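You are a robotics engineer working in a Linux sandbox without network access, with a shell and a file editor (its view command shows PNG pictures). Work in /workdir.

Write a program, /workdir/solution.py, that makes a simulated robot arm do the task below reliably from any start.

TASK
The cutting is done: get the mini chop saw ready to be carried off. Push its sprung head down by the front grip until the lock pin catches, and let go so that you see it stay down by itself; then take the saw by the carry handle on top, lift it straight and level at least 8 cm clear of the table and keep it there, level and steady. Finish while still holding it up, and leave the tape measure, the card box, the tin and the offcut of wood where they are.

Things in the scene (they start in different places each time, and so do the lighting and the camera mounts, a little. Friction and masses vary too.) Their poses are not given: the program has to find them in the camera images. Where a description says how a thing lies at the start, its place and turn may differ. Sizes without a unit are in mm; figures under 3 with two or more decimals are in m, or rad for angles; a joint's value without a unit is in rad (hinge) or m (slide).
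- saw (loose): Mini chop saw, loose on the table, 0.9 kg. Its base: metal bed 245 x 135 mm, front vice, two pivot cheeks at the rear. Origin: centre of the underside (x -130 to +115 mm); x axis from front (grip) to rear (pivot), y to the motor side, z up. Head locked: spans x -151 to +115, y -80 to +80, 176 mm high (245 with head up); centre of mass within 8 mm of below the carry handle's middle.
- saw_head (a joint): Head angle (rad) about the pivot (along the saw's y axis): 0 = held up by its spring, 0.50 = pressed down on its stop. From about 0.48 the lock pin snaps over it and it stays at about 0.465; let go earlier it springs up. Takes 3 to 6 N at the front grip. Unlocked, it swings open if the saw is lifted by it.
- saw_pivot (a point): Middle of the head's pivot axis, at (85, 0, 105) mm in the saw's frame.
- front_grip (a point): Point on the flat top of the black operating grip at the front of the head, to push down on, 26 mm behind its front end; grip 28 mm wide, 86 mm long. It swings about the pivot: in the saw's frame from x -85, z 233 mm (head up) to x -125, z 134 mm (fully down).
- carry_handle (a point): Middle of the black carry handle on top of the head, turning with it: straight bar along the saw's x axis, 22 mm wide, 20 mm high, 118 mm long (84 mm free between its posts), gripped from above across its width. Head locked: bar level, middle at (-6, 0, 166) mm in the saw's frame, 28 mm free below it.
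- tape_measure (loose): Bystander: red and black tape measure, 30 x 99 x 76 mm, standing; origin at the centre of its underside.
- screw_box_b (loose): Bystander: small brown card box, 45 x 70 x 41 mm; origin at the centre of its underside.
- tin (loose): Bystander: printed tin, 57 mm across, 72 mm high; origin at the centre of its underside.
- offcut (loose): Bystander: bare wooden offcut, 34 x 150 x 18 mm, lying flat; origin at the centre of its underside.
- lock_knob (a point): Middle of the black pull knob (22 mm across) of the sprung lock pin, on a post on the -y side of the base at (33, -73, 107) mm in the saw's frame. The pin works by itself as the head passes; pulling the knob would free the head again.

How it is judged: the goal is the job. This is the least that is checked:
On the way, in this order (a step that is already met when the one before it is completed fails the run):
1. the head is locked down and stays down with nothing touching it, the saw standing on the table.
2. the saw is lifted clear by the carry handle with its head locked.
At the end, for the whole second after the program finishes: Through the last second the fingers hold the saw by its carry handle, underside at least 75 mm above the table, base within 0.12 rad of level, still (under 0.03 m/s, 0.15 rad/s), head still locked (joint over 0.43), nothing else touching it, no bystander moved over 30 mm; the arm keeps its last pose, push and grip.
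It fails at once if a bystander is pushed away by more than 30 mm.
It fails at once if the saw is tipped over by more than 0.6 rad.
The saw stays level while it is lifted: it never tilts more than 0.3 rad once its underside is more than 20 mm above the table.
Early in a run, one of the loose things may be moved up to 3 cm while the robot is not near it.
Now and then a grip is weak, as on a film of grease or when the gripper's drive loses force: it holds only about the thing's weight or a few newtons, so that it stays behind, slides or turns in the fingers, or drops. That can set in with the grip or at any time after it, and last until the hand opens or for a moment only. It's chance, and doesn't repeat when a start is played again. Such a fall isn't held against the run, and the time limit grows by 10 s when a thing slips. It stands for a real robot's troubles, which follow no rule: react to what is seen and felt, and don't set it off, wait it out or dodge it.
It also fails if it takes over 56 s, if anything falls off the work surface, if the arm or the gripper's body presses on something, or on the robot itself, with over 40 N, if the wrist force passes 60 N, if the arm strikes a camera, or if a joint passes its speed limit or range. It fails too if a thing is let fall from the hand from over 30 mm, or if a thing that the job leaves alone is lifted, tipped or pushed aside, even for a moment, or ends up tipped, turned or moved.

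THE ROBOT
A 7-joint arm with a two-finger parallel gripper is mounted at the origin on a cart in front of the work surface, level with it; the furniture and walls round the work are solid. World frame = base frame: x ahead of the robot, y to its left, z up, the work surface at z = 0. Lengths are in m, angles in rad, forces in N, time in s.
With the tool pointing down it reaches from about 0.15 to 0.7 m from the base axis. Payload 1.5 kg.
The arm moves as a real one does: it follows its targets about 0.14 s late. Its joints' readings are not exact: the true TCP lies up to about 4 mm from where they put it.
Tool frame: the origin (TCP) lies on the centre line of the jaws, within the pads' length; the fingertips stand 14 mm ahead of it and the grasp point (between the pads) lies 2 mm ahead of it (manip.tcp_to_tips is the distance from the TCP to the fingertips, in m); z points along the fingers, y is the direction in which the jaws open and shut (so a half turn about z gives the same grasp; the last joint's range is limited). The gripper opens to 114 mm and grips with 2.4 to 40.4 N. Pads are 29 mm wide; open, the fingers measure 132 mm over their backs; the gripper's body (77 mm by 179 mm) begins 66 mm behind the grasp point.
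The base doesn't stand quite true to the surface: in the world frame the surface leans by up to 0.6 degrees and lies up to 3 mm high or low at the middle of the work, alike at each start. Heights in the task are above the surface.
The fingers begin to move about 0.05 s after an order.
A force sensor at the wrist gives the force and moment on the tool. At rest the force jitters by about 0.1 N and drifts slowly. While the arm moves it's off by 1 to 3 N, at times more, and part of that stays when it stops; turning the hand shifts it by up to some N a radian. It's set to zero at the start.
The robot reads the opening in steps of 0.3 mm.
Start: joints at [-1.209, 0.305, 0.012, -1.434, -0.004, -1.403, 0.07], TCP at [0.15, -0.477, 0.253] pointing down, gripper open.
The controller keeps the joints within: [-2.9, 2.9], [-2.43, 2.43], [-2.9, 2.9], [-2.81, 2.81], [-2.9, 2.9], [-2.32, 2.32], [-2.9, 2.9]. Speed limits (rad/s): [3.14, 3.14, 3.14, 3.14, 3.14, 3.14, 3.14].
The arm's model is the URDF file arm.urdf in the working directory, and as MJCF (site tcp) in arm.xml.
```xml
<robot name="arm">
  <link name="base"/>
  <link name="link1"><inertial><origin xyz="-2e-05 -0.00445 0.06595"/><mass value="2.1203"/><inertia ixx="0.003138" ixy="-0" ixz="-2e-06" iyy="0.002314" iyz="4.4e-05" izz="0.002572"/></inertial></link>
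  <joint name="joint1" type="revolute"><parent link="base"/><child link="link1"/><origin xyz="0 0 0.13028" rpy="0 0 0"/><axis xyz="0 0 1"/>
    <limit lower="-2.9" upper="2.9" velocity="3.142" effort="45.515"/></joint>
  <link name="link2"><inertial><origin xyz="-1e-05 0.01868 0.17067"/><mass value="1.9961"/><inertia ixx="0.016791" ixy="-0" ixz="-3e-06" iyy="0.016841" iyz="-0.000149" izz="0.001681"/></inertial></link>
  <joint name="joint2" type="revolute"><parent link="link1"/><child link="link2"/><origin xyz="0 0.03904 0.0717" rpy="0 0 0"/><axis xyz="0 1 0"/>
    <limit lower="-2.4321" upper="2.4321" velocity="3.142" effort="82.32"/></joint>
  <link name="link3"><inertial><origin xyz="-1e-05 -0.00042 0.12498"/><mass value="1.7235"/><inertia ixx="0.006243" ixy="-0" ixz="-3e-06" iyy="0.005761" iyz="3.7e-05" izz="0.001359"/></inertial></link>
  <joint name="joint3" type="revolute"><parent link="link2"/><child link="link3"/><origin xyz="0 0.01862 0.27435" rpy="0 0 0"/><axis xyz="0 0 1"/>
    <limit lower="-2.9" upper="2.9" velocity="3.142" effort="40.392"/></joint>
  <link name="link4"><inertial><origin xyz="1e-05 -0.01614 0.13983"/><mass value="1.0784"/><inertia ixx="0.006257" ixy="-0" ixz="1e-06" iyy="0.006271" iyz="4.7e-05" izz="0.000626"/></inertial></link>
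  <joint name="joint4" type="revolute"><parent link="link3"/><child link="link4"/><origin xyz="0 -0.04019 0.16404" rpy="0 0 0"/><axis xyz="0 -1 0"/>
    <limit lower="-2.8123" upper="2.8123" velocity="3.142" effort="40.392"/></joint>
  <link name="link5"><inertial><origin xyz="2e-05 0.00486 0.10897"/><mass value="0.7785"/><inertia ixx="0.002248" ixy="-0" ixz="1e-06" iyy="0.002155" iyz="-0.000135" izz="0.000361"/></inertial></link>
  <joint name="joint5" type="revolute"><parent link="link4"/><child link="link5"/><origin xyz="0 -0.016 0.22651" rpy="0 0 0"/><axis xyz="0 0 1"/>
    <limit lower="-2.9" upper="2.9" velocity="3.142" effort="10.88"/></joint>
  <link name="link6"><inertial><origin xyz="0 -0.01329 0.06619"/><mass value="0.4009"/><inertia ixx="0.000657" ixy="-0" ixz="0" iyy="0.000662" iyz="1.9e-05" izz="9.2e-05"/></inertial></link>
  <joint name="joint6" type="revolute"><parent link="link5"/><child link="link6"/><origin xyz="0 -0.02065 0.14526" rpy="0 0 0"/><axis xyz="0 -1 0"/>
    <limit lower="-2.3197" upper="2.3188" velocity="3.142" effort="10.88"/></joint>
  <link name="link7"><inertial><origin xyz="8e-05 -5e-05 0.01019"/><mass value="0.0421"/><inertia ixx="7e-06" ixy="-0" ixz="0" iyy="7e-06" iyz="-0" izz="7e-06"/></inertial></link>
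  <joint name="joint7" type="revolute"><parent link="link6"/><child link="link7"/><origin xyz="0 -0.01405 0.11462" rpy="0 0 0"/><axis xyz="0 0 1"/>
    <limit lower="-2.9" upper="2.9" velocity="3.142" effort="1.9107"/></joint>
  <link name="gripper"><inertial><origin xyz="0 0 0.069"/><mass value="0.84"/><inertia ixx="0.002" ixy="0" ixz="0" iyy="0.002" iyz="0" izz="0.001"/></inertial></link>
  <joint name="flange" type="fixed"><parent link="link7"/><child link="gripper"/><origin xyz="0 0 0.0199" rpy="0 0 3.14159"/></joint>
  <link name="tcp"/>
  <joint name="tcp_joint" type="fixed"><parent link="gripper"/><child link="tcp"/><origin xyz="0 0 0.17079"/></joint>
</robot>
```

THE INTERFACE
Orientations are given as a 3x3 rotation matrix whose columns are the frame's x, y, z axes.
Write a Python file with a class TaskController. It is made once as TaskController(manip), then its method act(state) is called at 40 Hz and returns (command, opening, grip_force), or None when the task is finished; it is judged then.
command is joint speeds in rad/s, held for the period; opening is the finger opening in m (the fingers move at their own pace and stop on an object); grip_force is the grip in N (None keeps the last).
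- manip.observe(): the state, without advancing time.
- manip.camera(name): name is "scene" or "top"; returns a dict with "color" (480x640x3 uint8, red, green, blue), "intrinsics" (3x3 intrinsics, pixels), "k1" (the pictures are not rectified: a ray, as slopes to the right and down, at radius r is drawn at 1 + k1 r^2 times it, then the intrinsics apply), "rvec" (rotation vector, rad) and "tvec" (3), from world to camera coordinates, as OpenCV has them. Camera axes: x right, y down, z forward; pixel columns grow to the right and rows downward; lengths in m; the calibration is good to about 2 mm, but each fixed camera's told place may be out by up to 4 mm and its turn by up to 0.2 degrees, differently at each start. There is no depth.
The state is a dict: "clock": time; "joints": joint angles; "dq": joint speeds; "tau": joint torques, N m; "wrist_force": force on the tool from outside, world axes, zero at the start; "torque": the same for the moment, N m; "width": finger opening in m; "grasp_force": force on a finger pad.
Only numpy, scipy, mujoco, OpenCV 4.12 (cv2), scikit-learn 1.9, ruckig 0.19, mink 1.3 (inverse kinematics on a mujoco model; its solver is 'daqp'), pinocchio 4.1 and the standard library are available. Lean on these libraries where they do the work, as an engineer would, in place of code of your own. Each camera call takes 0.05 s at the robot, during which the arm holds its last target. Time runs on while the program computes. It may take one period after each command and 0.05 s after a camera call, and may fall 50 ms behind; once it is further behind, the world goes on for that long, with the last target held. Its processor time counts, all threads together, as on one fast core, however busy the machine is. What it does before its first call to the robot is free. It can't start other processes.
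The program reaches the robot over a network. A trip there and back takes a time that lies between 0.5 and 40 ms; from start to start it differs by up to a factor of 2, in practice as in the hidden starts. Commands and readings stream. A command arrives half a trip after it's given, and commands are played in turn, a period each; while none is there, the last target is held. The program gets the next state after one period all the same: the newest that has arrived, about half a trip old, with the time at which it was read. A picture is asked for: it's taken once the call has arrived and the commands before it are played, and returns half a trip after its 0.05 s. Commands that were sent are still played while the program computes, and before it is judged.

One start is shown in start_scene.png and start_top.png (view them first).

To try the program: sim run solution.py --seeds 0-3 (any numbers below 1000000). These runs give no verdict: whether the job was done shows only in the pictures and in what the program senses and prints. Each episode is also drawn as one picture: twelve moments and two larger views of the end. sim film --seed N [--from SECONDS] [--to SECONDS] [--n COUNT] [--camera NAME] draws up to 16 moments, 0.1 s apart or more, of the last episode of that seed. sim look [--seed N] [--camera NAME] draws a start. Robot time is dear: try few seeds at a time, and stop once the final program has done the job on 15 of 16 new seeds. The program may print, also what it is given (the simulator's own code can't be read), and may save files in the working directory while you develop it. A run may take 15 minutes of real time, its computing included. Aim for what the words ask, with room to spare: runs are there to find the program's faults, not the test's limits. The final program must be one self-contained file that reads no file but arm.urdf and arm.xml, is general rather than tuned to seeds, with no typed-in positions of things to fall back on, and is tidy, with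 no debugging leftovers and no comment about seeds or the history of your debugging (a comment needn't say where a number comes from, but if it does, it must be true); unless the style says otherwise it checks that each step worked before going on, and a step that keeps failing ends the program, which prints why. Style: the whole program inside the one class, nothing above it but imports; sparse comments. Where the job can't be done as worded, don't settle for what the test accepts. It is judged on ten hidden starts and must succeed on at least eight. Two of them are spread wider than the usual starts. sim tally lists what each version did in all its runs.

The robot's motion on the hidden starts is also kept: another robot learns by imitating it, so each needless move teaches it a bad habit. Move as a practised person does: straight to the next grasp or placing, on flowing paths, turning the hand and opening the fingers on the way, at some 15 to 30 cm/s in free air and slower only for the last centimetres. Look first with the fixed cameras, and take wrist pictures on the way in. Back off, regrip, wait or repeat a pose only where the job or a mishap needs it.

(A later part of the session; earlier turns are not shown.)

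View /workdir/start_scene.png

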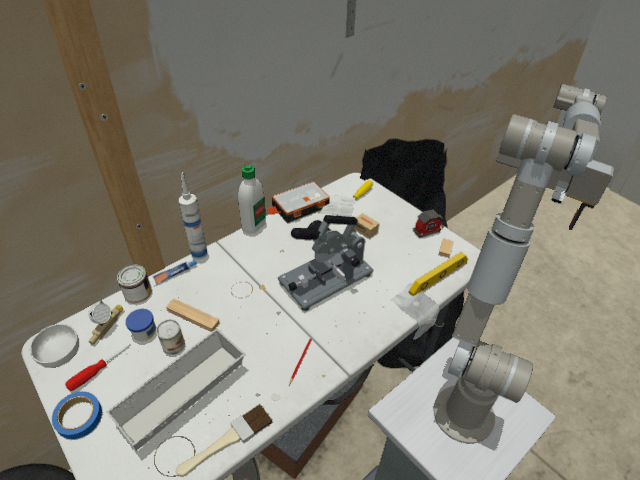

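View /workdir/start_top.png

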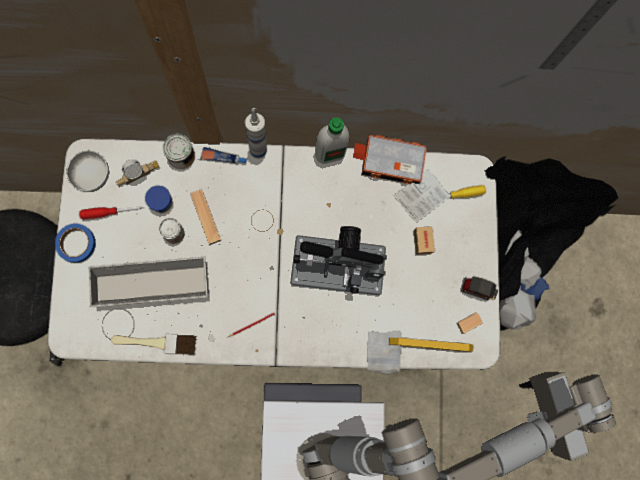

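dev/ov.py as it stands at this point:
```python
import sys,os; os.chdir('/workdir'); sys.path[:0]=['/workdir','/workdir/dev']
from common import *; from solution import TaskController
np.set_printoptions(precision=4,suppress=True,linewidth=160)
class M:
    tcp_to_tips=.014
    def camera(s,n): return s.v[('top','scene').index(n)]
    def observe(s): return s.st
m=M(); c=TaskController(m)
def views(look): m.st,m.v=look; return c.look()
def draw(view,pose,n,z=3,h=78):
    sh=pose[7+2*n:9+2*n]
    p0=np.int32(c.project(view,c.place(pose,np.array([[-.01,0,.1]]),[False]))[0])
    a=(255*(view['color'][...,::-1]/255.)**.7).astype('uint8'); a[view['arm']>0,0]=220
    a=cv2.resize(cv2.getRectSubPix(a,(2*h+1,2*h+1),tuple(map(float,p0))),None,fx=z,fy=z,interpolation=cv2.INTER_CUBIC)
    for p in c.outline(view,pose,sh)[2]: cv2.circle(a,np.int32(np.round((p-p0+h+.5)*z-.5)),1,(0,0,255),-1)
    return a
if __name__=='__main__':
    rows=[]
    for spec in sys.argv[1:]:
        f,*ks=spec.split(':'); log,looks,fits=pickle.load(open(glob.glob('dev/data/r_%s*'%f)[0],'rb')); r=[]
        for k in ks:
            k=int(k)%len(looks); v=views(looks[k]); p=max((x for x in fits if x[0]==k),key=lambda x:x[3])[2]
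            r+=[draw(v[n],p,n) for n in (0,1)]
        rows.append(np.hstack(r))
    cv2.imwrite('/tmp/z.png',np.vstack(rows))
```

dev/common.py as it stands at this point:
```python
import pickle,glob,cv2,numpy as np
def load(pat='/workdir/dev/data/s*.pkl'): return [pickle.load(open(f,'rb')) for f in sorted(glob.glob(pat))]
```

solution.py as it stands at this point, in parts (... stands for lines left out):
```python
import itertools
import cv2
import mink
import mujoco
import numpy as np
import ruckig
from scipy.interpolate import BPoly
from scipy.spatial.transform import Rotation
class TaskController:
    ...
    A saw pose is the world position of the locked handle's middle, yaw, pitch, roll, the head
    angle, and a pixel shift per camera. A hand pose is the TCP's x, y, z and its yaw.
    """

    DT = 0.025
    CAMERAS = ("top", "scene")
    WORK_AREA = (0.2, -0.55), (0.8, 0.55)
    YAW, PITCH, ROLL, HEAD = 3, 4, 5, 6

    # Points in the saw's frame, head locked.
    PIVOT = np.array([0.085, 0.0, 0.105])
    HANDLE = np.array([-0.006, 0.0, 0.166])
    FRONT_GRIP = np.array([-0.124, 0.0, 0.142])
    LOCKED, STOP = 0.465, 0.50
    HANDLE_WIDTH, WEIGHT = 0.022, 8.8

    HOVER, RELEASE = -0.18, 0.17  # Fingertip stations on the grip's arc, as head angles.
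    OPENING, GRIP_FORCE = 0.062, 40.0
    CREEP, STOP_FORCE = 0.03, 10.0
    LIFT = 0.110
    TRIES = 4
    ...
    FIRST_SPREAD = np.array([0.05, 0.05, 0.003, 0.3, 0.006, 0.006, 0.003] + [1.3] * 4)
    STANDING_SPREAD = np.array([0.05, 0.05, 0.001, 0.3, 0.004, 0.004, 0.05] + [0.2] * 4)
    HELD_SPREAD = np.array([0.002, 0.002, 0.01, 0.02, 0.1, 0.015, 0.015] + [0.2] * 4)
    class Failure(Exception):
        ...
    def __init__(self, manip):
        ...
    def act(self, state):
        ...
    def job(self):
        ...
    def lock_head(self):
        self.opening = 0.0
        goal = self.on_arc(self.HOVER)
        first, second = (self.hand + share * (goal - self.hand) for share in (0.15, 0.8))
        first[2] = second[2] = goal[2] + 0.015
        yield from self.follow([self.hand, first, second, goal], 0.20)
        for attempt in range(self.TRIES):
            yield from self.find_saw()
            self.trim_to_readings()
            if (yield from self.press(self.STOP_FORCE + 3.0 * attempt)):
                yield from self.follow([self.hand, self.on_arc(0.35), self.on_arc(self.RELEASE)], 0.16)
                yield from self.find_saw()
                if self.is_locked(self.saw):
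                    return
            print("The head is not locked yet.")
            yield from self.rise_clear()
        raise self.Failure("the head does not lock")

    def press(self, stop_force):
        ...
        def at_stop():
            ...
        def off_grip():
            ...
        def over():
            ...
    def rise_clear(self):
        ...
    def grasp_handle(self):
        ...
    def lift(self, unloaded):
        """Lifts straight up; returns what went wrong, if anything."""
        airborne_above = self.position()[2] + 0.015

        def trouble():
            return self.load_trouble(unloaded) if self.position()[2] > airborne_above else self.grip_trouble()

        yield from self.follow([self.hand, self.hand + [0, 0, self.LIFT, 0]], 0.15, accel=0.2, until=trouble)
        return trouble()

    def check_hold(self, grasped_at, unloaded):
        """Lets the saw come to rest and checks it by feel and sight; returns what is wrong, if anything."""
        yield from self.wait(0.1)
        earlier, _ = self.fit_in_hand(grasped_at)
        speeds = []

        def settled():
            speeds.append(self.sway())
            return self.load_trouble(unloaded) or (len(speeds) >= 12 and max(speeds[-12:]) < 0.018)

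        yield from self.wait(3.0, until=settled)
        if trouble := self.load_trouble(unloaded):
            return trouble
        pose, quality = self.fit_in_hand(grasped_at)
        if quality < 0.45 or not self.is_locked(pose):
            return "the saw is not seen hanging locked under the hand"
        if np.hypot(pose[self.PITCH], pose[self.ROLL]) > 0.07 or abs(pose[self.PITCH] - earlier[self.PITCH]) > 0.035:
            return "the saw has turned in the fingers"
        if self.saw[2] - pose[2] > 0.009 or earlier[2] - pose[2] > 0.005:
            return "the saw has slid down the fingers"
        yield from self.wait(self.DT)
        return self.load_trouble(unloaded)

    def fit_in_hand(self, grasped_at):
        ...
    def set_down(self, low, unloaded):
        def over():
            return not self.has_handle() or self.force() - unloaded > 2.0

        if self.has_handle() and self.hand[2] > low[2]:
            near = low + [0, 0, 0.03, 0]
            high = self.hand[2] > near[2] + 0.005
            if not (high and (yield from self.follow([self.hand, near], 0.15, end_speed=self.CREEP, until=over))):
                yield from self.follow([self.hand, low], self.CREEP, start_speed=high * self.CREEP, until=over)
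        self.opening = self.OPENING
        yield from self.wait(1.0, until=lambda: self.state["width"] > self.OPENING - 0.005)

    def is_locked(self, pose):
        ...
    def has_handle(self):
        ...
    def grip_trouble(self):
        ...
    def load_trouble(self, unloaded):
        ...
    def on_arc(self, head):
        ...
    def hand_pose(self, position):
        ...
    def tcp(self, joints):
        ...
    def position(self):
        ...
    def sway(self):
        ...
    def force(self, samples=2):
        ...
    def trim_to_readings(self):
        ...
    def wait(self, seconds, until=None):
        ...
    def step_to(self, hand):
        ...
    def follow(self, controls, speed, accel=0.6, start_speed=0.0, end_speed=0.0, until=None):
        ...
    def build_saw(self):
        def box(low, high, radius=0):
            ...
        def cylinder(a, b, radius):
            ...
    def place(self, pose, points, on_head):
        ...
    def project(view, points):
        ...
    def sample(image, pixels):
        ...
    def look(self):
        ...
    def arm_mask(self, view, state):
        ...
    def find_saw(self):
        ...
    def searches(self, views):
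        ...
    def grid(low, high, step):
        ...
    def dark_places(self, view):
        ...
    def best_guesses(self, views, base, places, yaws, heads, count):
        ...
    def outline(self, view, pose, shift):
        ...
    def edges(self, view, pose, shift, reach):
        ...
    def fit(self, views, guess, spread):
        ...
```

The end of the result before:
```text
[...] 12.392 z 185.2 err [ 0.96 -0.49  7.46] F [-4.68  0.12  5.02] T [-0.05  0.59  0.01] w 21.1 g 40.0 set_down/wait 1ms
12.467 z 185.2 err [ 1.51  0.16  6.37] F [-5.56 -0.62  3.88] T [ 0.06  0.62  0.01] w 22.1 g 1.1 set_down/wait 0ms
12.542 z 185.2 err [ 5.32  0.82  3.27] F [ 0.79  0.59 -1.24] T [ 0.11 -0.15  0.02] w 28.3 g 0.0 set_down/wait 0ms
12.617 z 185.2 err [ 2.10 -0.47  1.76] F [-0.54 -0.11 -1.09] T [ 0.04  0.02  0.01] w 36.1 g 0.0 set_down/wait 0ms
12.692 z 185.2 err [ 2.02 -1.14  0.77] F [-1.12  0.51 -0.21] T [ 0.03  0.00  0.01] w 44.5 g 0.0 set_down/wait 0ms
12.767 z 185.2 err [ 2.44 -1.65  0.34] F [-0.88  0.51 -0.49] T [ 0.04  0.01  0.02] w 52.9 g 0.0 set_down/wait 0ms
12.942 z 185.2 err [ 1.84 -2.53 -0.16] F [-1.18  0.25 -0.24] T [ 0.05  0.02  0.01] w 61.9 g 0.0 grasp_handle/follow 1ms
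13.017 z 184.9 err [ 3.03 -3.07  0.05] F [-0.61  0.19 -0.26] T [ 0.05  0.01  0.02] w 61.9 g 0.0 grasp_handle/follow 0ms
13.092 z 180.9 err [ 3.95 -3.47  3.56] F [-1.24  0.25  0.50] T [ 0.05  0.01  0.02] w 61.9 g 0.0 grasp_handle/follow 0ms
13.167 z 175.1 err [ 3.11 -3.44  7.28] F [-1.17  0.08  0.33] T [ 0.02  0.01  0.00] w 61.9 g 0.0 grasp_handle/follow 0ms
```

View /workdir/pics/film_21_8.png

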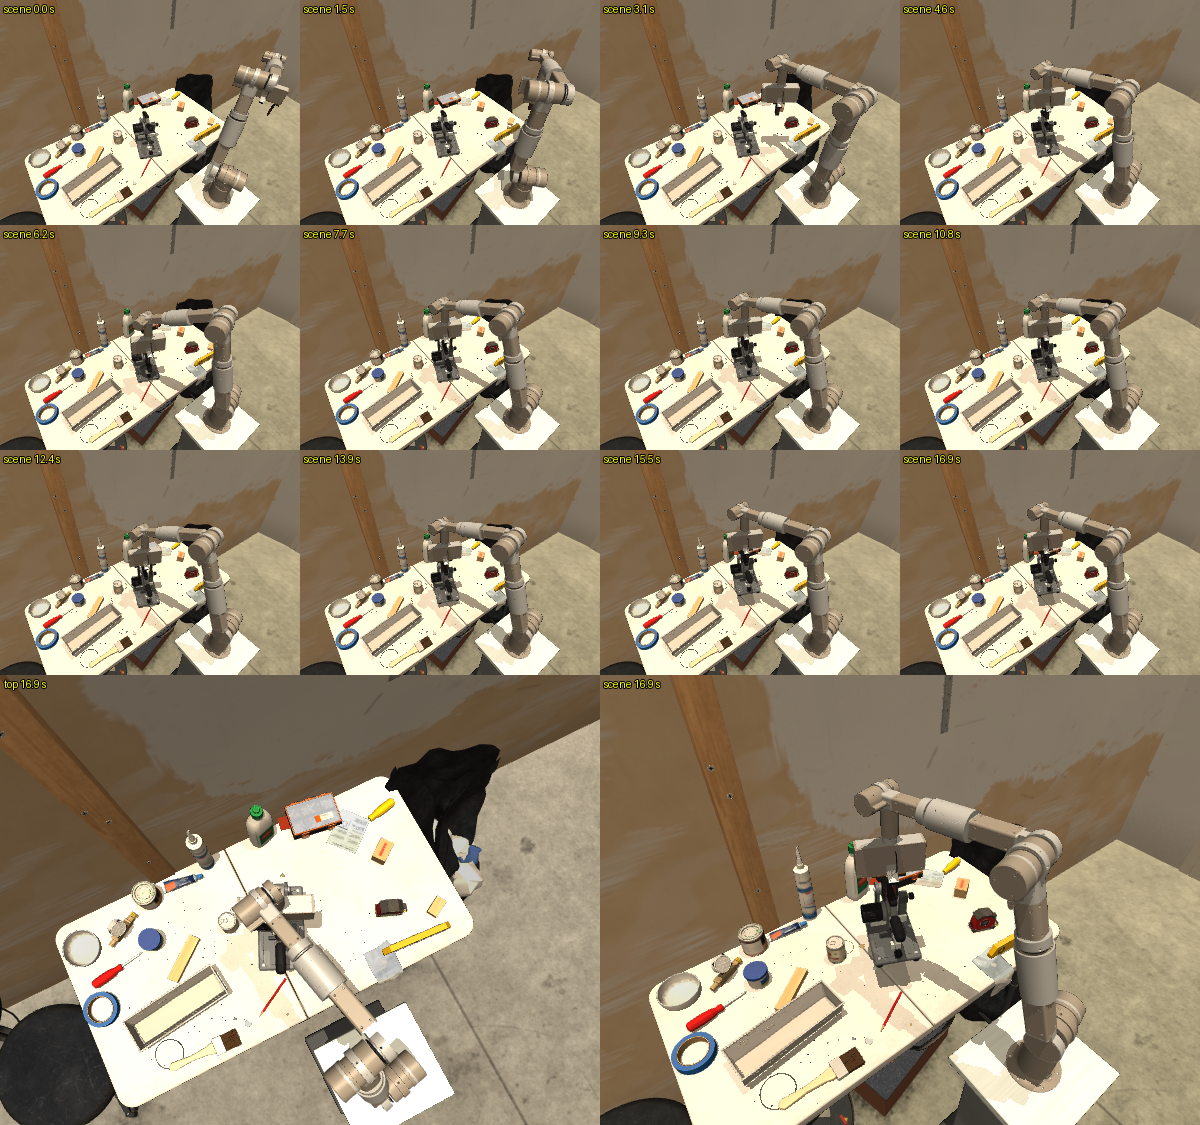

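```bash
cd /workdir; python - <<'E'
s=open('solution.py').read()
s=s.replace("[self.hand, self.on_arc(0.35), self.on_arc(self.RELEASE)]","[self.hand, self.hand + 0.03 * self.UP, self.on_arc(self.RELEASE)]")
s=s.replace("self.hand + [0, 0, self.LIFT, 0]","self.hand + self.LIFT * self.UP").replace("near = low + [0, 0, 0.03, 0]","near, down = low + 0.025 * self.UP, low - 0.004 * self.UP").replace("self.follow([self.hand, low], self.CREEP","self.follow([self.hand, down], self.CREEP")
s=s.replace("    YAW, PITCH, ROLL, HEAD = 3, 4, 5, 6\n","    YAW, PITCH, ROLL, HEAD = 3, 4, 5, 6\n    UP = np.array([0.0, 0.0, 1.0, 0.0])\n")
s=s.replace('''        if np.hypot(pose[self.PITCH], pose[self.ROLL]) > 0.07 or''','''        tilt = np.hypot(pose[self.PITCH], pose[self.ROLL])
        if tilt > 0.07 or''')
s=s.replace('''        yield from self.wait(self.DT)
        return self.load_trouble(unloaded)
''','''        height = pose[2] - self.saw[2] + self.position()[2] - grasped_at[2]
        print(f"The saw is seen {1000 * height:.0f} mm up, {tilt:.3f} rad from level, head at {pose[self.HEAD]:.2f}.")
        yield from self.wait(0.1)
        return self.load_trouble(unloaded)
''')
open('solution.py','w').write(s)
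E
sed -n 1,305p solution.py; awk 'length>120' solution.py
```

```text
import itertools

import cv2
import mink
import mujoco
import numpy as np
import ruckig
from scipy.interpolate import BPoly
from scipy.spatial.transform import Rotation


class TaskController:
    """Locks the chop saw's head down, then lifts the saw by its carry handle.

    A saw pose is the world position of the locked handle's middle, yaw, pitch, roll, the head
    angle, and a pixel shift per camera. A hand pose is the TCP's x, y, z and its yaw.
    """

    DT = 0.025
    CAMERAS = ("top", "scene")
    WORK_AREA = (0.2, -0.55), (0.8, 0.55)
    YAW, PITCH, ROLL, HEAD = 3, 4, 5, 6
    UP = np.array([0.0, 0.0, 1.0, 0.0])

    # Points in the saw's frame, head locked.
    PIVOT = np.array([0.085, 0.0, 0.105])
    HANDLE = np.array([-0.006, 0.0, 0.166])
    FRONT_GRIP = np.array([-0.124, 0.0, 0.142])
    LOCKED, STOP = 0.465, 0.50
    HANDLE_WIDTH, WEIGHT = 0.022, 8.8

    HOVER, RELEASE = -0.18, 0.17  # Fingertip stations on the grip's arc, as head angles.
    OPENING, GRIP_FORCE = 0.062, 40.0
    CREEP, STOP_FORCE = 0.03, 10.0
    LIFT = 0.110
    TRIES = 4

    # How far each entry of a saw pose may plausibly be from the guess that a fit starts at.
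    FIRST_SPREAD = np.array([0.05, 0.05, 0.003, 0.3, 0.006, 0.006, 0.003] + [1.3] * 4)
    STANDING_SPREAD = np.array([0.05, 0.05, 0.001, 0.3, 0.004, 0.004, 0.05] + [0.2] * 4)
    HELD_SPREAD = np.array([0.002, 0.002, 0.01, 0.02, 0.1, 0.015, 0.015] + [0.2] * 4)

    class Failure(Exception):
        pass

    def __init__(self, manip):
        cv2.setNumThreads(1)
        self.manip = manip
        self.model = mujoco.MjModel.from_xml_path("arm.xml")
        self.model.jnt_range[3, 1] = -0.4  # At long reach the hand leans and the elbow stays bent.
        self.data = mujoco.MjData(self.model)
        self.arm = mink.Configuration(self.model)
        self.hand_task = mink.FrameTask("tcp", "site", position_cost=1.0, orientation_cost=0.05)
        self.posture_task = mink.PostureTask(self.model, cost=[0, 0, 0.02, 0, 0, 0, 0], gain=0.05)
        self.posture_task.set_target(np.zeros(7))
        self.limits = [mink.ConfigurationLimit(self.model, gain=0.2),
                       mink.VelocityLimit(self.model, {f"joint{i}": 2.2 for i in range(1, 8)})]
        self.bed_plane = np.pad(self.grid(*self.WORK_AREA, 0.01), ((0, 0), (0, 0), (0, 1)), constant_values=0.02)
        self.build_saw()
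        self.state = self.hand = self.saw = self.opening = None
        self.trim = np.zeros(7)
        self.forces, self.pad_forces = [], []
        self.steps = self.job()

    def act(self, state):
        self.state = state
        self.forces.append(state["wrist_force"][2])
        self.pad_forces.append(state["grasp_force"])
        try:
            return next(self.steps), self.opening, self.GRIP_FORCE
        except StopIteration:
            print("Done: the saw is held up, locked and level.")
        except self.Failure as reason:
            print(f"Stopped: {reason}.")
        return None

    # The job

    def job(self):
        self.arm.update(np.array(self.state["joints"]))
        position, R = self.tcp(self.state["joints"])
        self.step_to(np.r_[position, np.arctan2(R[1, 0], R[0, 0])])
        self.trim_to_readings()
        self.opening = self.state["width"]
        yield from self.find_saw()
        for attempt in range(self.TRIES):
            if not self.is_locked(self.saw):
                if attempt:
                    yield from self.rise_clear()
                yield from self.lock_head()
            yield from self.grasp_handle()
            low, grasped_at, unloaded = self.hand, self.position(), self.force(4)
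            trouble = (self.grip_trouble() or (yield from self.lift(unloaded))
                       or (yield from self.check_hold(grasped_at, unloaded)))
            if not trouble:
                return
            print(f"Letting go: {trouble}.")
            yield from self.set_down(low, unloaded)
            yield from self.find_saw()
        raise self.Failure("the saw will not stay level in the fingers")

    def lock_head(self):
        self.opening = 0.0
        goal = self.on_arc(self.HOVER)
        first, second = (self.hand + share * (goal - self.hand) for share in (0.15, 0.8))
        first[2] = second[2] = goal[2] + 0.015
        yield from self.follow([self.hand, first, second, goal], 0.20)
        for attempt in range(self.TRIES):
            yield from self.find_saw()
            self.trim_to_readings()
            if (yield from self.press(self.STOP_FORCE + 3.0 * attempt)):
                yield from self.follow([self.hand, self.hand + 0.03 * self.UP, self.on_arc(self.RELEASE)], 0.16)
                yield from self.find_saw()
                if self.is_locked(self.saw):
                    return
            print("The head is not locked yet.")
            yield from self.rise_clear()
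        raise self.Failure("the head does not lock")

    def press(self, stop_force):
        """Pushes the grip along its arc until the stop is felt; False if the fingers are off the grip."""
        free = self.force(4)
        pushing_below = self.on_arc(0.12)[2]

        def at_stop():
            return self.force() - free > stop_force

        def off_grip():
            untouched = self.force(6) - free < 1.5 and max(self.pad_forces[-6:]) < 0.5
            return untouched and self.position()[2] < pushing_below

        def over():
            return at_stop() or off_grip()

        arc = [self.on_arc(head) for head in np.linspace(self.HOVER + 0.06, self.STOP - 0.05, 8)]
        if not (yield from self.follow([self.hand] + arc, 0.13, end_speed=self.CREEP, until=over)):
            yield from self.follow([self.hand, self.on_arc(self.STOP + 0.11)], self.CREEP,
                                   start_speed=self.CREEP, until=over)
        return not off_grip()

    def rise_clear(self):
        clear = self.hand.copy()
        clear[2] = max(clear[2], self.on_arc(self.HOVER)[2])
        yield from self.follow([self.hand, clear], 0.16)

    def grasp_handle(self):
        self.opening = self.OPENING
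        goal = self.hand_pose(self.saw[:3])
        above = goal.copy()
        above[2] = max(self.hand[2], goal[2])
        yield from self.follow([self.hand, (self.hand + 3 * above) / 4, above, goal], 0.18)
        # The pads meet the bar slowly: a snap would flick the light last joint.
        self.opening = self.HANDLE_WIDTH + 0.010
        yield from self.wait(0.6, until=lambda: self.state["width"] < self.opening + 0.010)
        while self.opening > self.HANDLE_WIDTH - 0.005:
            self.opening -= 0.035 * self.DT
            yield self.step_to(self.hand)
        self.opening = 0.0
        yield from self.wait(0.5, until=lambda: min(self.pad_forces[-3:]) > 0.7 * self.GRIP_FORCE)

    def lift(self, unloaded):
        """Lifts straight up; returns what went wrong, if anything."""
        airborne_above = self.position()[2] + 0.015

        def trouble():
            return self.load_trouble(unloaded) if self.position()[2] > airborne_above else self.grip_trouble()

        yield from self.follow([self.hand, self.hand + self.LIFT * self.UP], 0.15, accel=0.2, until=trouble)
        return trouble()

    def check_hold(self, grasped_at, unloaded):
        """Lets the saw come to rest and checks it by feel and sight; returns what is wrong, if anything."""
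        yield from self.wait(0.1)
        earlier, _ = self.fit_in_hand(grasped_at)
        speeds = []

        def settled():
            speeds.append(self.sway())
            return self.load_trouble(unloaded) or (len(speeds) >= 12 and max(speeds[-12:]) < 0.018)

        yield from self.wait(3.0, until=settled)
        if trouble := self.load_trouble(unloaded):
            return trouble
        pose, quality = self.fit_in_hand(grasped_at)
        if quality < 0.45 or not self.is_locked(pose):
            return "the saw is not seen hanging locked under the hand"
        tilt = np.hypot(pose[self.PITCH], pose[self.ROLL])
        if tilt > 0.07 or abs(pose[self.PITCH] - earlier[self.PITCH]) > 0.035:
            return "the saw has turned in the fingers"
        if self.saw[2] - pose[2] > 0.009 or earlier[2] - pose[2] > 0.005:
            return "the saw has slid down the fingers"
        height = pose[2] - self.saw[2] + self.position()[2] - grasped_at[2]
        print(f"The saw is seen {1000 * height:.0f} mm up, {tilt:.3f} rad from level, head at {pose[self.HEAD]:.2f}.")
        yield from self.wait(0.1)
        return self.load_trouble(unloaded)

    def fit_in_hand(self, grasped_at):
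        """The hanging saw's pose, less the hand's travel since the grasp."""
        views = self.look()
        travel = np.pad(self.tcp(self.manip.observe()["joints"])[0] - grasped_at, (0, len(self.saw) - 3))
        pose, quality = self.fit(views, self.saw + travel, self.HELD_SPREAD)
        return pose - travel, quality

    def set_down(self, low, unloaded):
        def over():
            return not self.has_handle() or self.force() - unloaded > 2.0

        if self.has_handle() and self.hand[2] > low[2]:
            near, down = low + 0.025 * self.UP, low - 0.004 * self.UP
            high = self.hand[2] > near[2] + 0.005
            if not (high and (yield from self.follow([self.hand, near], 0.15, end_speed=self.CREEP, until=over))):
                yield from self.follow([self.hand, down], self.CREEP, start_speed=high * self.CREEP, until=over)
        self.opening = self.OPENING
        yield from self.wait(1.0, until=lambda: self.state["width"] > self.OPENING - 0.005)

    def is_locked(self, pose):
        return pose[self.HEAD] > 0.40

    def has_handle(self):
        return abs(self.state["width"] - self.HANDLE_WIDTH) < 0.004

    def grip_trouble(self):
        if not self.has_handle():
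            return "the handle is not between the fingers"
        if max(self.pad_forces[-4:]) < 0.5 * self.GRIP_FORCE:
            return "the grip is weak"
        return None

    def load_trouble(self, unloaded):
        if unloaded - self.force(4) < 0.4 * self.WEIGHT:
            return "the saw's weight is not on the hand"
        return self.grip_trouble()

    def on_arc(self, head):
        """The hand pose that puts the shut fingertips' front edge on the grip at this head angle."""
        pose = self.saw.copy()
        pose[self.HEAD] = head
        point = self.place(pose, self.FRONT_GRIP[None], [True])[0]
        rearward = np.array([np.cos(pose[self.YAW]), np.sin(pose[self.YAW]), 0.0])
        return self.hand_pose(point + 0.008 * rearward + [0, 0, self.manip.tcp_to_tips])

    def hand_pose(self, position):
        """Jaws across the saw, by the smaller turn of the last joint."""
        swing = np.arctan2(position[1], position[0]) - np.arctan2(self.hand[1], self.hand[0])
        unturned = self.hand[3] + swing
        return np.r_[position, unturned + (self.saw[self.YAW] - unturned + np.pi / 2) % np.pi - np.pi / 2]

    # Motion

    def tcp(self, joints):
        self.data.qpos[:] = joints
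        mujoco.mj_kinematics(self.model, self.data)
        return self.data.site_xpos[0].copy(), self.data.site_xmat[0].reshape(3, 3).copy()

    def position(self):
        return self.tcp(self.state["joints"])[0]

    def sway(self):
        """Speed of the held saw's base, from the joint speeds."""
        ends = [self.tcp(self.state["joints"] + t * np.asarray(self.state["dq"])) for t in (0.0, self.DT)]
        before, after = (position + self.HANDLE[2] * R[:, 2] for position, R in ends)
        return np.linalg.norm(after - before) / self.DT

    def force(self, samples=2):
        """Upward force on the hand, averaged over the last readings."""
        return np.mean(self.forces[-samples:])

    def trim_to_readings(self):
        """With the arm all but at rest, notes its offset from the plan; step_to works that off."""
        state = self.manip.observe()
        self.trim = self.arm.q - (state["joints"] + 0.05 * np.asarray(state["dq"]))

    def wait(self, seconds, until=None):
        for _ in range(round(seconds / self.DT)):
            yield self.step_to(self.hand)
            if until and until():
                return

    def step_to(self, hand):
        self.hand = hand
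        down = mink.SO3.from_z_radians(hand[3]) @ mink.SO3.from_x_radians(np.pi)
        self.hand_task.set_target(mink.SE3.from_rotation_and_translation(down, hand[:3]))
        speeds = mink.solve_ik(self.arm, [self.hand_task, self.posture_task], self.DT, "daqp",
                               damping=1e-6, limits=self.limits)
        self.arm.integrate_inplace(speeds, self.DT)
        correction = 0.1 * self.trim
        self.trim -= correction
        return speeds + correction / self.DT

    def follow(self, controls, speed, accel=0.6, start_speed=0.0, end_speed=0.0, until=None):
        """Runs along the Bezier curve of these hand poses; returns True if `until` cut it short."""
        path = BPoly(np.array(controls)[:, None], [0, 1])(np.linspace(0, 1, 200))
        along = np.r_[0, np.cumsum(np.linalg.norm(np.diff(path, axis=0) * [1, 1, 1, 0.1], axis=1))]
        move, timing = ruckig.InputParameter(1), ruckig.Trajectory(1)
        move.current_position, move.target_position = [0.0], [along[-1]]
        move.current_velocity, move.target_velocity = [start_speed], [end_speed]
        move.max_velocity, move.max_acceleration, move.max_jerk = [speed], [accel], [8 * accel]
        ruckig.Ruckig(1).calculate(move, timing)
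        ticks = max(1, round(timing.duration / self.DT))
        for t in np.linspace(0, timing.duration, ticks + 1)[1:]:
            if until and until():
                return True
            s = timing.at_time(t)[0][0]
            yield self.step_to(np.array([np.interp(s, along, axis) for axis in path.T]))
        return False
```

```bash
cd /workdir; python - <<'E'
s=open('solution.py').read()
s=s.replace('''            self.trim_to_readings()
            if (yield from self.press''','''            self.trim_to_readings()
            if self.is_locked(self.saw):
                return
            if (yield from self.press''')
s=s.replace('print("The head is not locked yet.")','print("That push did not lock the head.")')
open('solution.py','w').write(s)
E
cat > /tmp/k.py <<'E'
import sys; sys.path.insert(0,'/workdir/dev')
from ov import *
q0=load()[0]['state']['joints']
for x,y,yaw in ((.70,.1,-1.57),(.66,0,3.1),(.68,-.2,1.9),(.36,0,0),(.40,.25,.6),(.45,-.35,-2)):
    c=TaskController(m); c.arm.update(q0); p,R=c.tcp(q0); c.step_to(np.r_[p,np.arctan2(R[1,0],R[0,0])])
    c.saw=np.r_[x,y,.166,yaw,np.zeros(7)]; out=[]
    h=c.hand_pose(c.saw[:3]) 
    for goal,v in ((lambda:c.on_arc(c.HOVER),.2),(lambda:c.on_arc(.1),.13),(lambda:c.on_arc(.5),.13),(lambda:c.on_arc(.17),.16),(lambda:c.hand_pose(c.saw[:3]),.18),(lambda:c.hand+.11*c.UP,.15)):
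        V=list(c.follow([c.hand,goal()],v)); p,R=c.tcp(c.arm.q)
        out.append('%.1f/%.1fmm/%.2f'%(np.abs(V).max(),1e3*np.linalg.norm(p-c.hand[:3]),np.arccos(min(1,-R[2,2]))))
    print((x,y,yaw),*out)
E
python /tmp/k.py; sim run solution.py --seeds 100-105
```

```text
(0.7, 0.1, -1.57) 1.2/0.4mm/0.04 0.3/0.0mm/0.00 0.4/0.0mm/0.00 0.4/0.0mm/0.00 0.6/0.0mm/0.00 0.7/0.2mm/0.02
(0.66, 0, 3.1) 1.1/0.2mm/0.02 0.4/0.4mm/0.05 0.2/0.3mm/0.04 0.2/0.4mm/0.05 1.8/0.0mm/0.00 0.5/0.0mm/0.00
(0.68, -0.2, 1.9) 1.1/0.8mm/0.09 0.6/0.7mm/0.09 0.2/0.4mm/0.05 0.2/0.7mm/0.08 1.7/0.0mm/0.00 0.7/0.2mm/0.03
(0.36, 0, 0) 0.7/0.0mm/0.00 0.4/0.0mm/0.00 0.4/0.0mm/0.00 0.5/0.0mm/0.00 0.5/0.0mm/0.00 0.4/0.0mm/0.00
(0.4, 0.25, 0.6) 0.7/0.0mm/0.00 0.4/0.0mm/0.00 0.4/0.0mm/0.00 0.4/0.0mm/0.00 0.4/0.0mm/0.00 0.4/0.0mm/0.00
(0.45, -0.35, -2) 0.8/0.0mm/0.00 0.3/0.0mm/0.00 0.3/0.0mm/0.00 0.4/0.0mm/0.00 0.3/0.0mm/0.00 0.4/0.0mm/0.00
seed 100: ran (12.49 s, 0.06 s of it while the program computed)
  peaks (forces smoothed over 0.04 s; joint_speed as a share of its limit): {'wrist_N': 16.97, 'joint_speed': 0.19}
  printed:
    The saw is seen 111 mm up, 0.017 rad from level, head at 0.47.
    Done: the saw is held up, locked and level.
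seed 101: ran (12.87 s, 0.28 s of it while the program computed)
  peaks (forces smoothed over 0.04 s; joint_speed as a share of its limit): {'wrist_N': 15.65, 'joint_speed': 0.2}
  printed:
    The saw is seen 112 mm up, 0.008 rad from level, head at 0.45.
    Done: the saw is held up, locked and level.
seed 102: ran (12.57 s, 0.06 s of it while the program computed)
  peaks (forces smoothed over 0.04 s; joint_speed as a share of its limit): {'wrist_N': 17.74, 'joint_speed': 0.17}
  printed:
    The saw is seen 112 mm up, 0.017 rad from level, head at 0.48.
    Done: the saw is held up, locked and level.
seed 103: ran (12.34 s, 0.08 s of it while the program computed)
  peaks (forces smoothed over 0.04 s; joint_speed as a share of its limit): {'wrist_N': 17.12, 'joint_speed': 0.16}
  printed:
    The saw is seen 112 mm up, 0.011 rad from level, head at 0.47.
    Done: the saw is held up, locked and level.
seed 104: ran (12.43 s, 0.07 s of it while the program computed)
  peaks (forces smoothed over 0.04 s; joint_speed as a share of its limit): {'wrist_N': 17.12, 'joint_speed': 0.2}
  printed:
    The saw is seen 109 mm up, 0.013 rad from level, head at 0.48.
    Done: the saw is held up, locked and level.
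seed 105: ran (13.33 s, 0.1 s of it while the program computed)
  peaks (forces smoothed over 0.04 s; joint_speed as a share of its limit): {'wrist_N': 17.64, 'joint_speed': 0.17}
  printed:
    The saw is seen 111 mm up, 0.002 rad from level, head at 0.47.
    Done: the saw is held up, locked and level.
seed 100 drawn, picture: /workdir/pics/film_28_100.png
seed 101 drawn, picture: /workdir/pics/film_28_101.png
seed 102 drawn, picture: /workdir/pics/film_28_102.png
seed 103 drawn, picture: /workdir/pics/film_28_103.png
seed 104 drawn, picture: /workdir/pics/film_28_104.png
seed 105 drawn, picture: /workdir/pics/film_28_105.png
6 run
```

```bash
cd /workdir; sim run solution.py --seeds 106-115
```

View /workdir/pics/film_28_101.png

```text
seed 106: ran (11.99 s, 0.11 s of it while the program computed)
  peaks (forces smoothed over 0.04 s; joint_speed as a share of its limit): {'wrist_N': 18.19, 'joint_speed': 0.2}
  printed:
    The saw is seen 110 mm up, 0.004 rad from level, head at 0.47.
    Done: the saw is held up, locked and level.
seed 107: ran (12.5 s, 0.12 s of it while the program computed)
  peaks (forces smoothed over 0.04 s; joint_speed as a share of its limit): {'wrist_N': 15.55, 'joint_speed': 0.15}
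  printed:
    The saw is seen 111 mm up, 0.009 rad from level, head at 0.48.
    Done: the saw is held up, locked and level.
seed 108: ran (12.86 s, 0.1 s of it while the program computed)
  peaks (forces smoothed over 0.04 s; joint_speed as a share of its limit): {'wrist_N': 15.74, 'joint_speed': 0.17}
  printed:
    The saw is seen 110 mm up, 0.012 rad from level, head at 0.47.
    Done: the saw is held up, locked and level.
seed 109: ran (12.3 s, 0.09 s of it while the program computed)
  peaks (forces smoothed over 0.04 s; joint_speed as a share of its limit): {'wrist_N': 19.25, 'joint_speed': 0.16}
  printed:
    The saw is seen 112 mm up, 0.012 rad from level, head at 0.45.
    Done: the saw is held up, locked and level.
seed 110: ran (12.62 s, 0.06 s of it while the program computed)
  peaks (forces smoothed over 0.04 s; joint_speed as a share of its limit): {'wrist_N': 17.46, 'joint_speed': 0.19}
  printed:
    The saw is seen 111 mm up, 0.016 rad from level, head at 0.48.
    Done: the saw is held up, locked and level.
seed 111: ran (11.67 s, 0.06 s of it while the program computed)
  peaks (forces smoothed over 0.04 s; joint_speed as a share of its limit): {'wrist_N': 15.76, 'joint_speed': 0.15}
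  printed:
    The saw is seen 112 mm up, 0.017 rad from level, head at 0.46.
    Done: the saw is held up, locked and level.
seed 112: ran (12.67 s, 0.08 s of it while the program computed)
  peaks (forces smoothed over 0.04 s; joint_speed as a share of its limit): {'wrist_N': 16.92, 'joint_speed': 0.19}
  printed:
    The saw is seen 111 mm up, 0.008 rad from level, head at 0.48.
    Done: the saw is held up, locked and level.
seed 113: ran (11.87 s, 0.09 s of it while the program computed)
  peaks (forces smoothed over 0.04 s; joint_speed as a share of its limit): {'wrist_N': 18.65, 'joint_speed': 0.2}
  printed:
    The saw is seen 110 mm up, 0.004 rad from level, head at 0.48.
    Done: the saw is held up, locked and level.
seed 114: ran (12.57 s, 0.09 s of it while the program computed)
  peaks (forces smoothed over 0.04 s; joint_speed as a share of its limit): {'wrist_N': 14.83, 'joint_speed': 0.21}
  printed:
    The saw is seen 111 mm up, 0.008 rad from level, head at 0.47.
    Done: the saw is held up, locked and level.
seed 115: ran (12.82 s, 0.09 s of it while the program computed)
  peaks (forces smoothed over 0.04 s; joint_speed as a share of its limit): {'wrist_N': 14.24, 'joint_speed': 0.2}
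  printed:
    The saw is seen 112 mm up, 0.007 rad from level, head at 0.48.
    Done: the saw is held up, locked and level.
seed 106 drawn, picture: /workdir/pics/film_38_106.png
seed 107 drawn, picture: /workdir/pics/film_38_107.png
seed 108 drawn, picture: /workdir/pics/film_38_108.png
seed 109 drawn, picture: /workdir/pics/film_38_109.png
seed 110 drawn, picture: /workdir/pics/film_38_110.png
seed 111 drawn, picture: /workdir/pics/film_38_111.png
seed 112 drawn, picture: /workdir/pics/film_38_112.png
seed 113 drawn, picture: /workdir/pics/film_38_113.png
seed 114 drawn, picture: /workdir/pics/film_38_114.png
seed 115 drawn, picture: /workdir/pics/film_38_115.png
10 run
```

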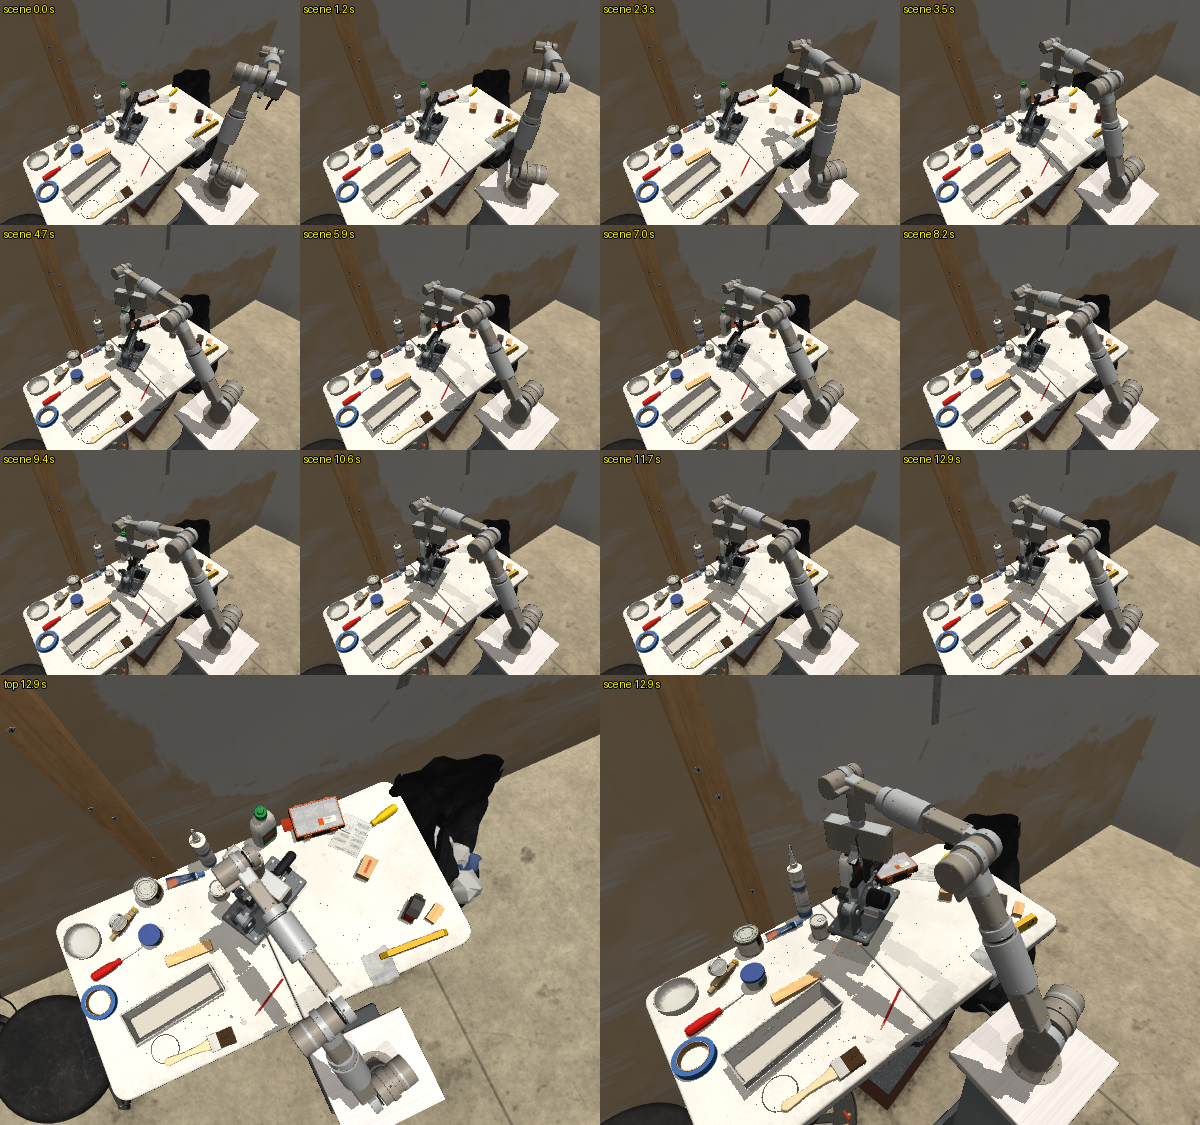

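```bash
cd /workdir; python - <<'E'
import cv2,glob,numpy as np
F=sorted(glob.glob('pics/film_28_1*')+glob.glob('pics/film_38_1*'),key=lambda f:f[-7:])
A=[cv2.imread(f) for f in F]
t=[cv2.resize(a[790:1010,720:1060],None,fx=1.4,fy=1.4,interpolation=cv2.INTER_CUBIC) for a in A]
cv2.imwrite('/tmp/a.png',np.vstack([np.hstack(t[i:i+4]) for i in range(0,16,4)]))
t=[cv2.resize(np.hstack([a[75:175,60:225],cv2.absdiff(a[75:175,60:225],a[525:625,960:1125])]),None,fx=1.45,fy=1.45) for a in A]
cv2.imwrite('/tmp/b.png',np.vstack([np.hstack(t[i:i+4]) for i in range(0,16,4)]))
E
sim tally; grep -n -i "seed\|debug" solution.py
```

View /tmp/a.png

View /tmp/b.png

```text
version 1, dev/cap.py: 12 runs, on seeds 0-11; peak wrist force 1 N, highest fall 0 mm, largest shift of a thing to be left alone 0 mm
version 2, dev/logged.py: 2 runs, on seeds 0-1; peak wrist force 16 N, highest fall 0 mm, largest shift of a thing to be left alone 0 mm
version 3, dev/logged.py: 3 runs, on seeds 2-4; peak wrist force 18 N, highest fall 0 mm, largest shift of a thing to be left alone 0 mm
version 4, dev/logged.py: 1 runs, on seeds 5; peak wrist force 20 N, highest fall 0 mm, largest shift of a thing to be left alone 0 mm
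version 5, dev/logged.py: 1 runs, on seeds 6; peak wrist force 16 N, highest fall 72 mm, largest shift of a thing to be left alone 0 mm
version 6, dev/logged.py: 1 runs, on seeds 7; peak wrist force 18 N, highest fall 0 mm, largest shift of a thing to be left alone 0 mm
version 7, dev/logged.py: 1 runs, on seeds 8; peak wrist force 21 N, highest fall 0 mm, largest shift of a thing to be left alone 0 mm
version 8, dev/logged.py: 1 runs, on seeds 9; peak wrist force 17 N, highest fall 0 mm, largest shift of a thing to be left alone 0 mm
version 9, solution.py as it stands: 16 runs, on seeds 100-115; peak wrist force 19 N, highest fall 0 mm, largest shift of a thing to be left alone 0 mm
```

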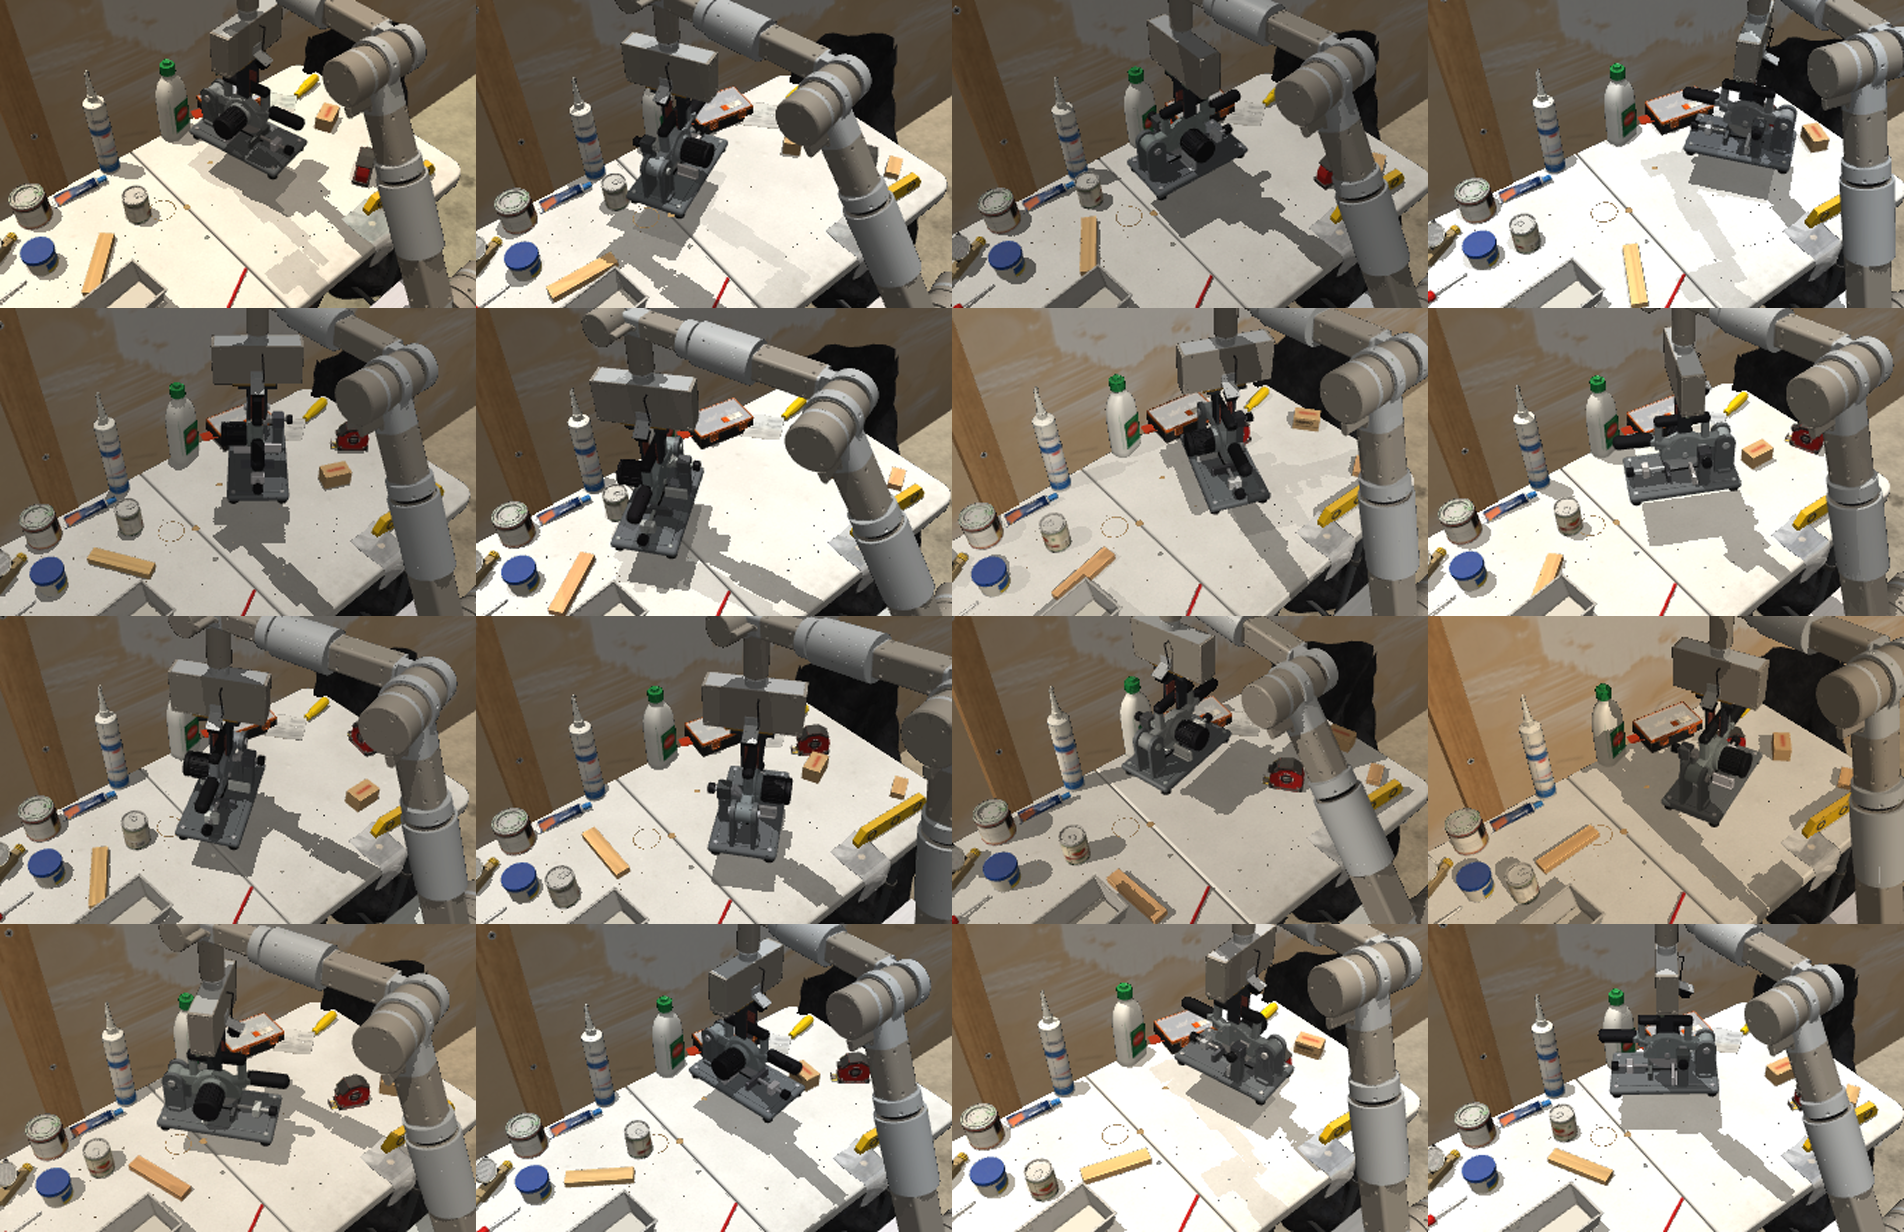

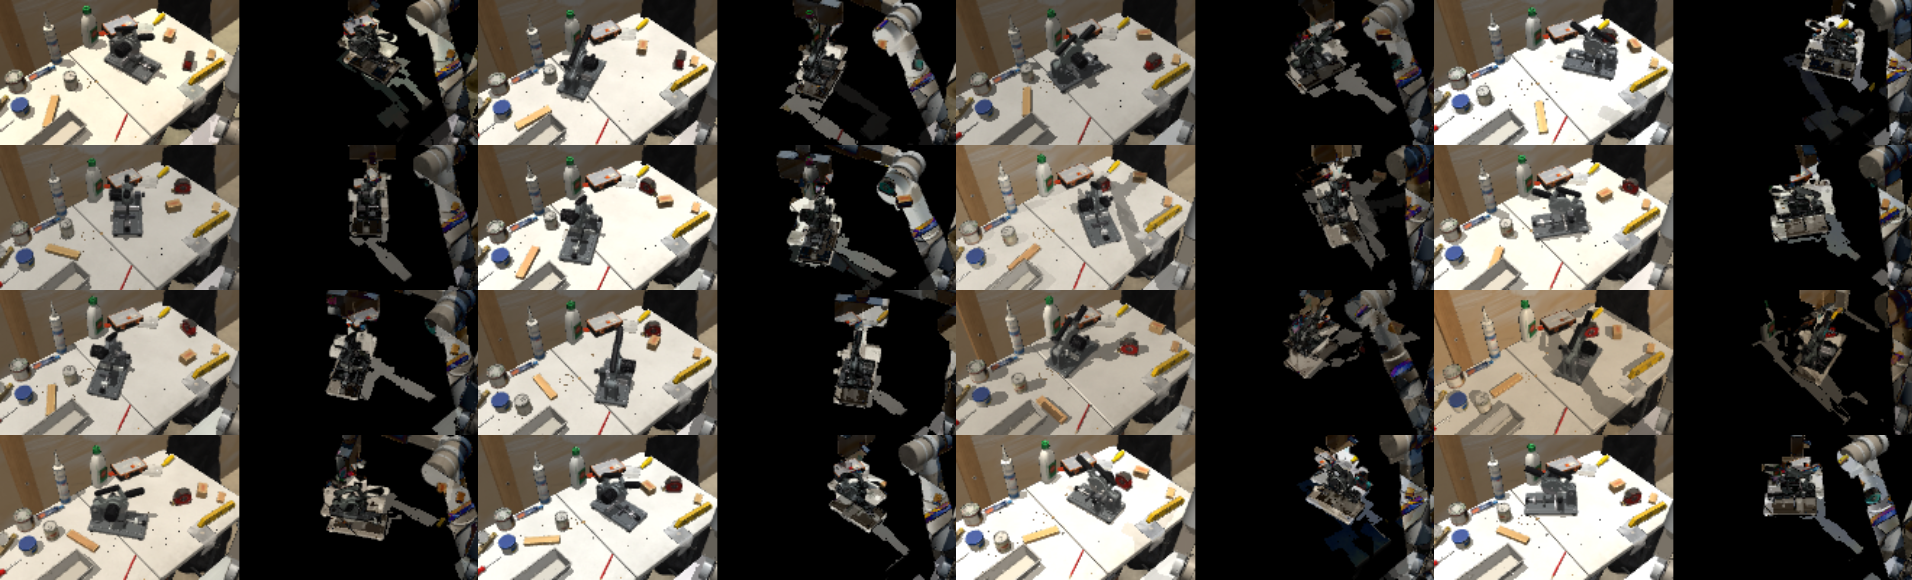

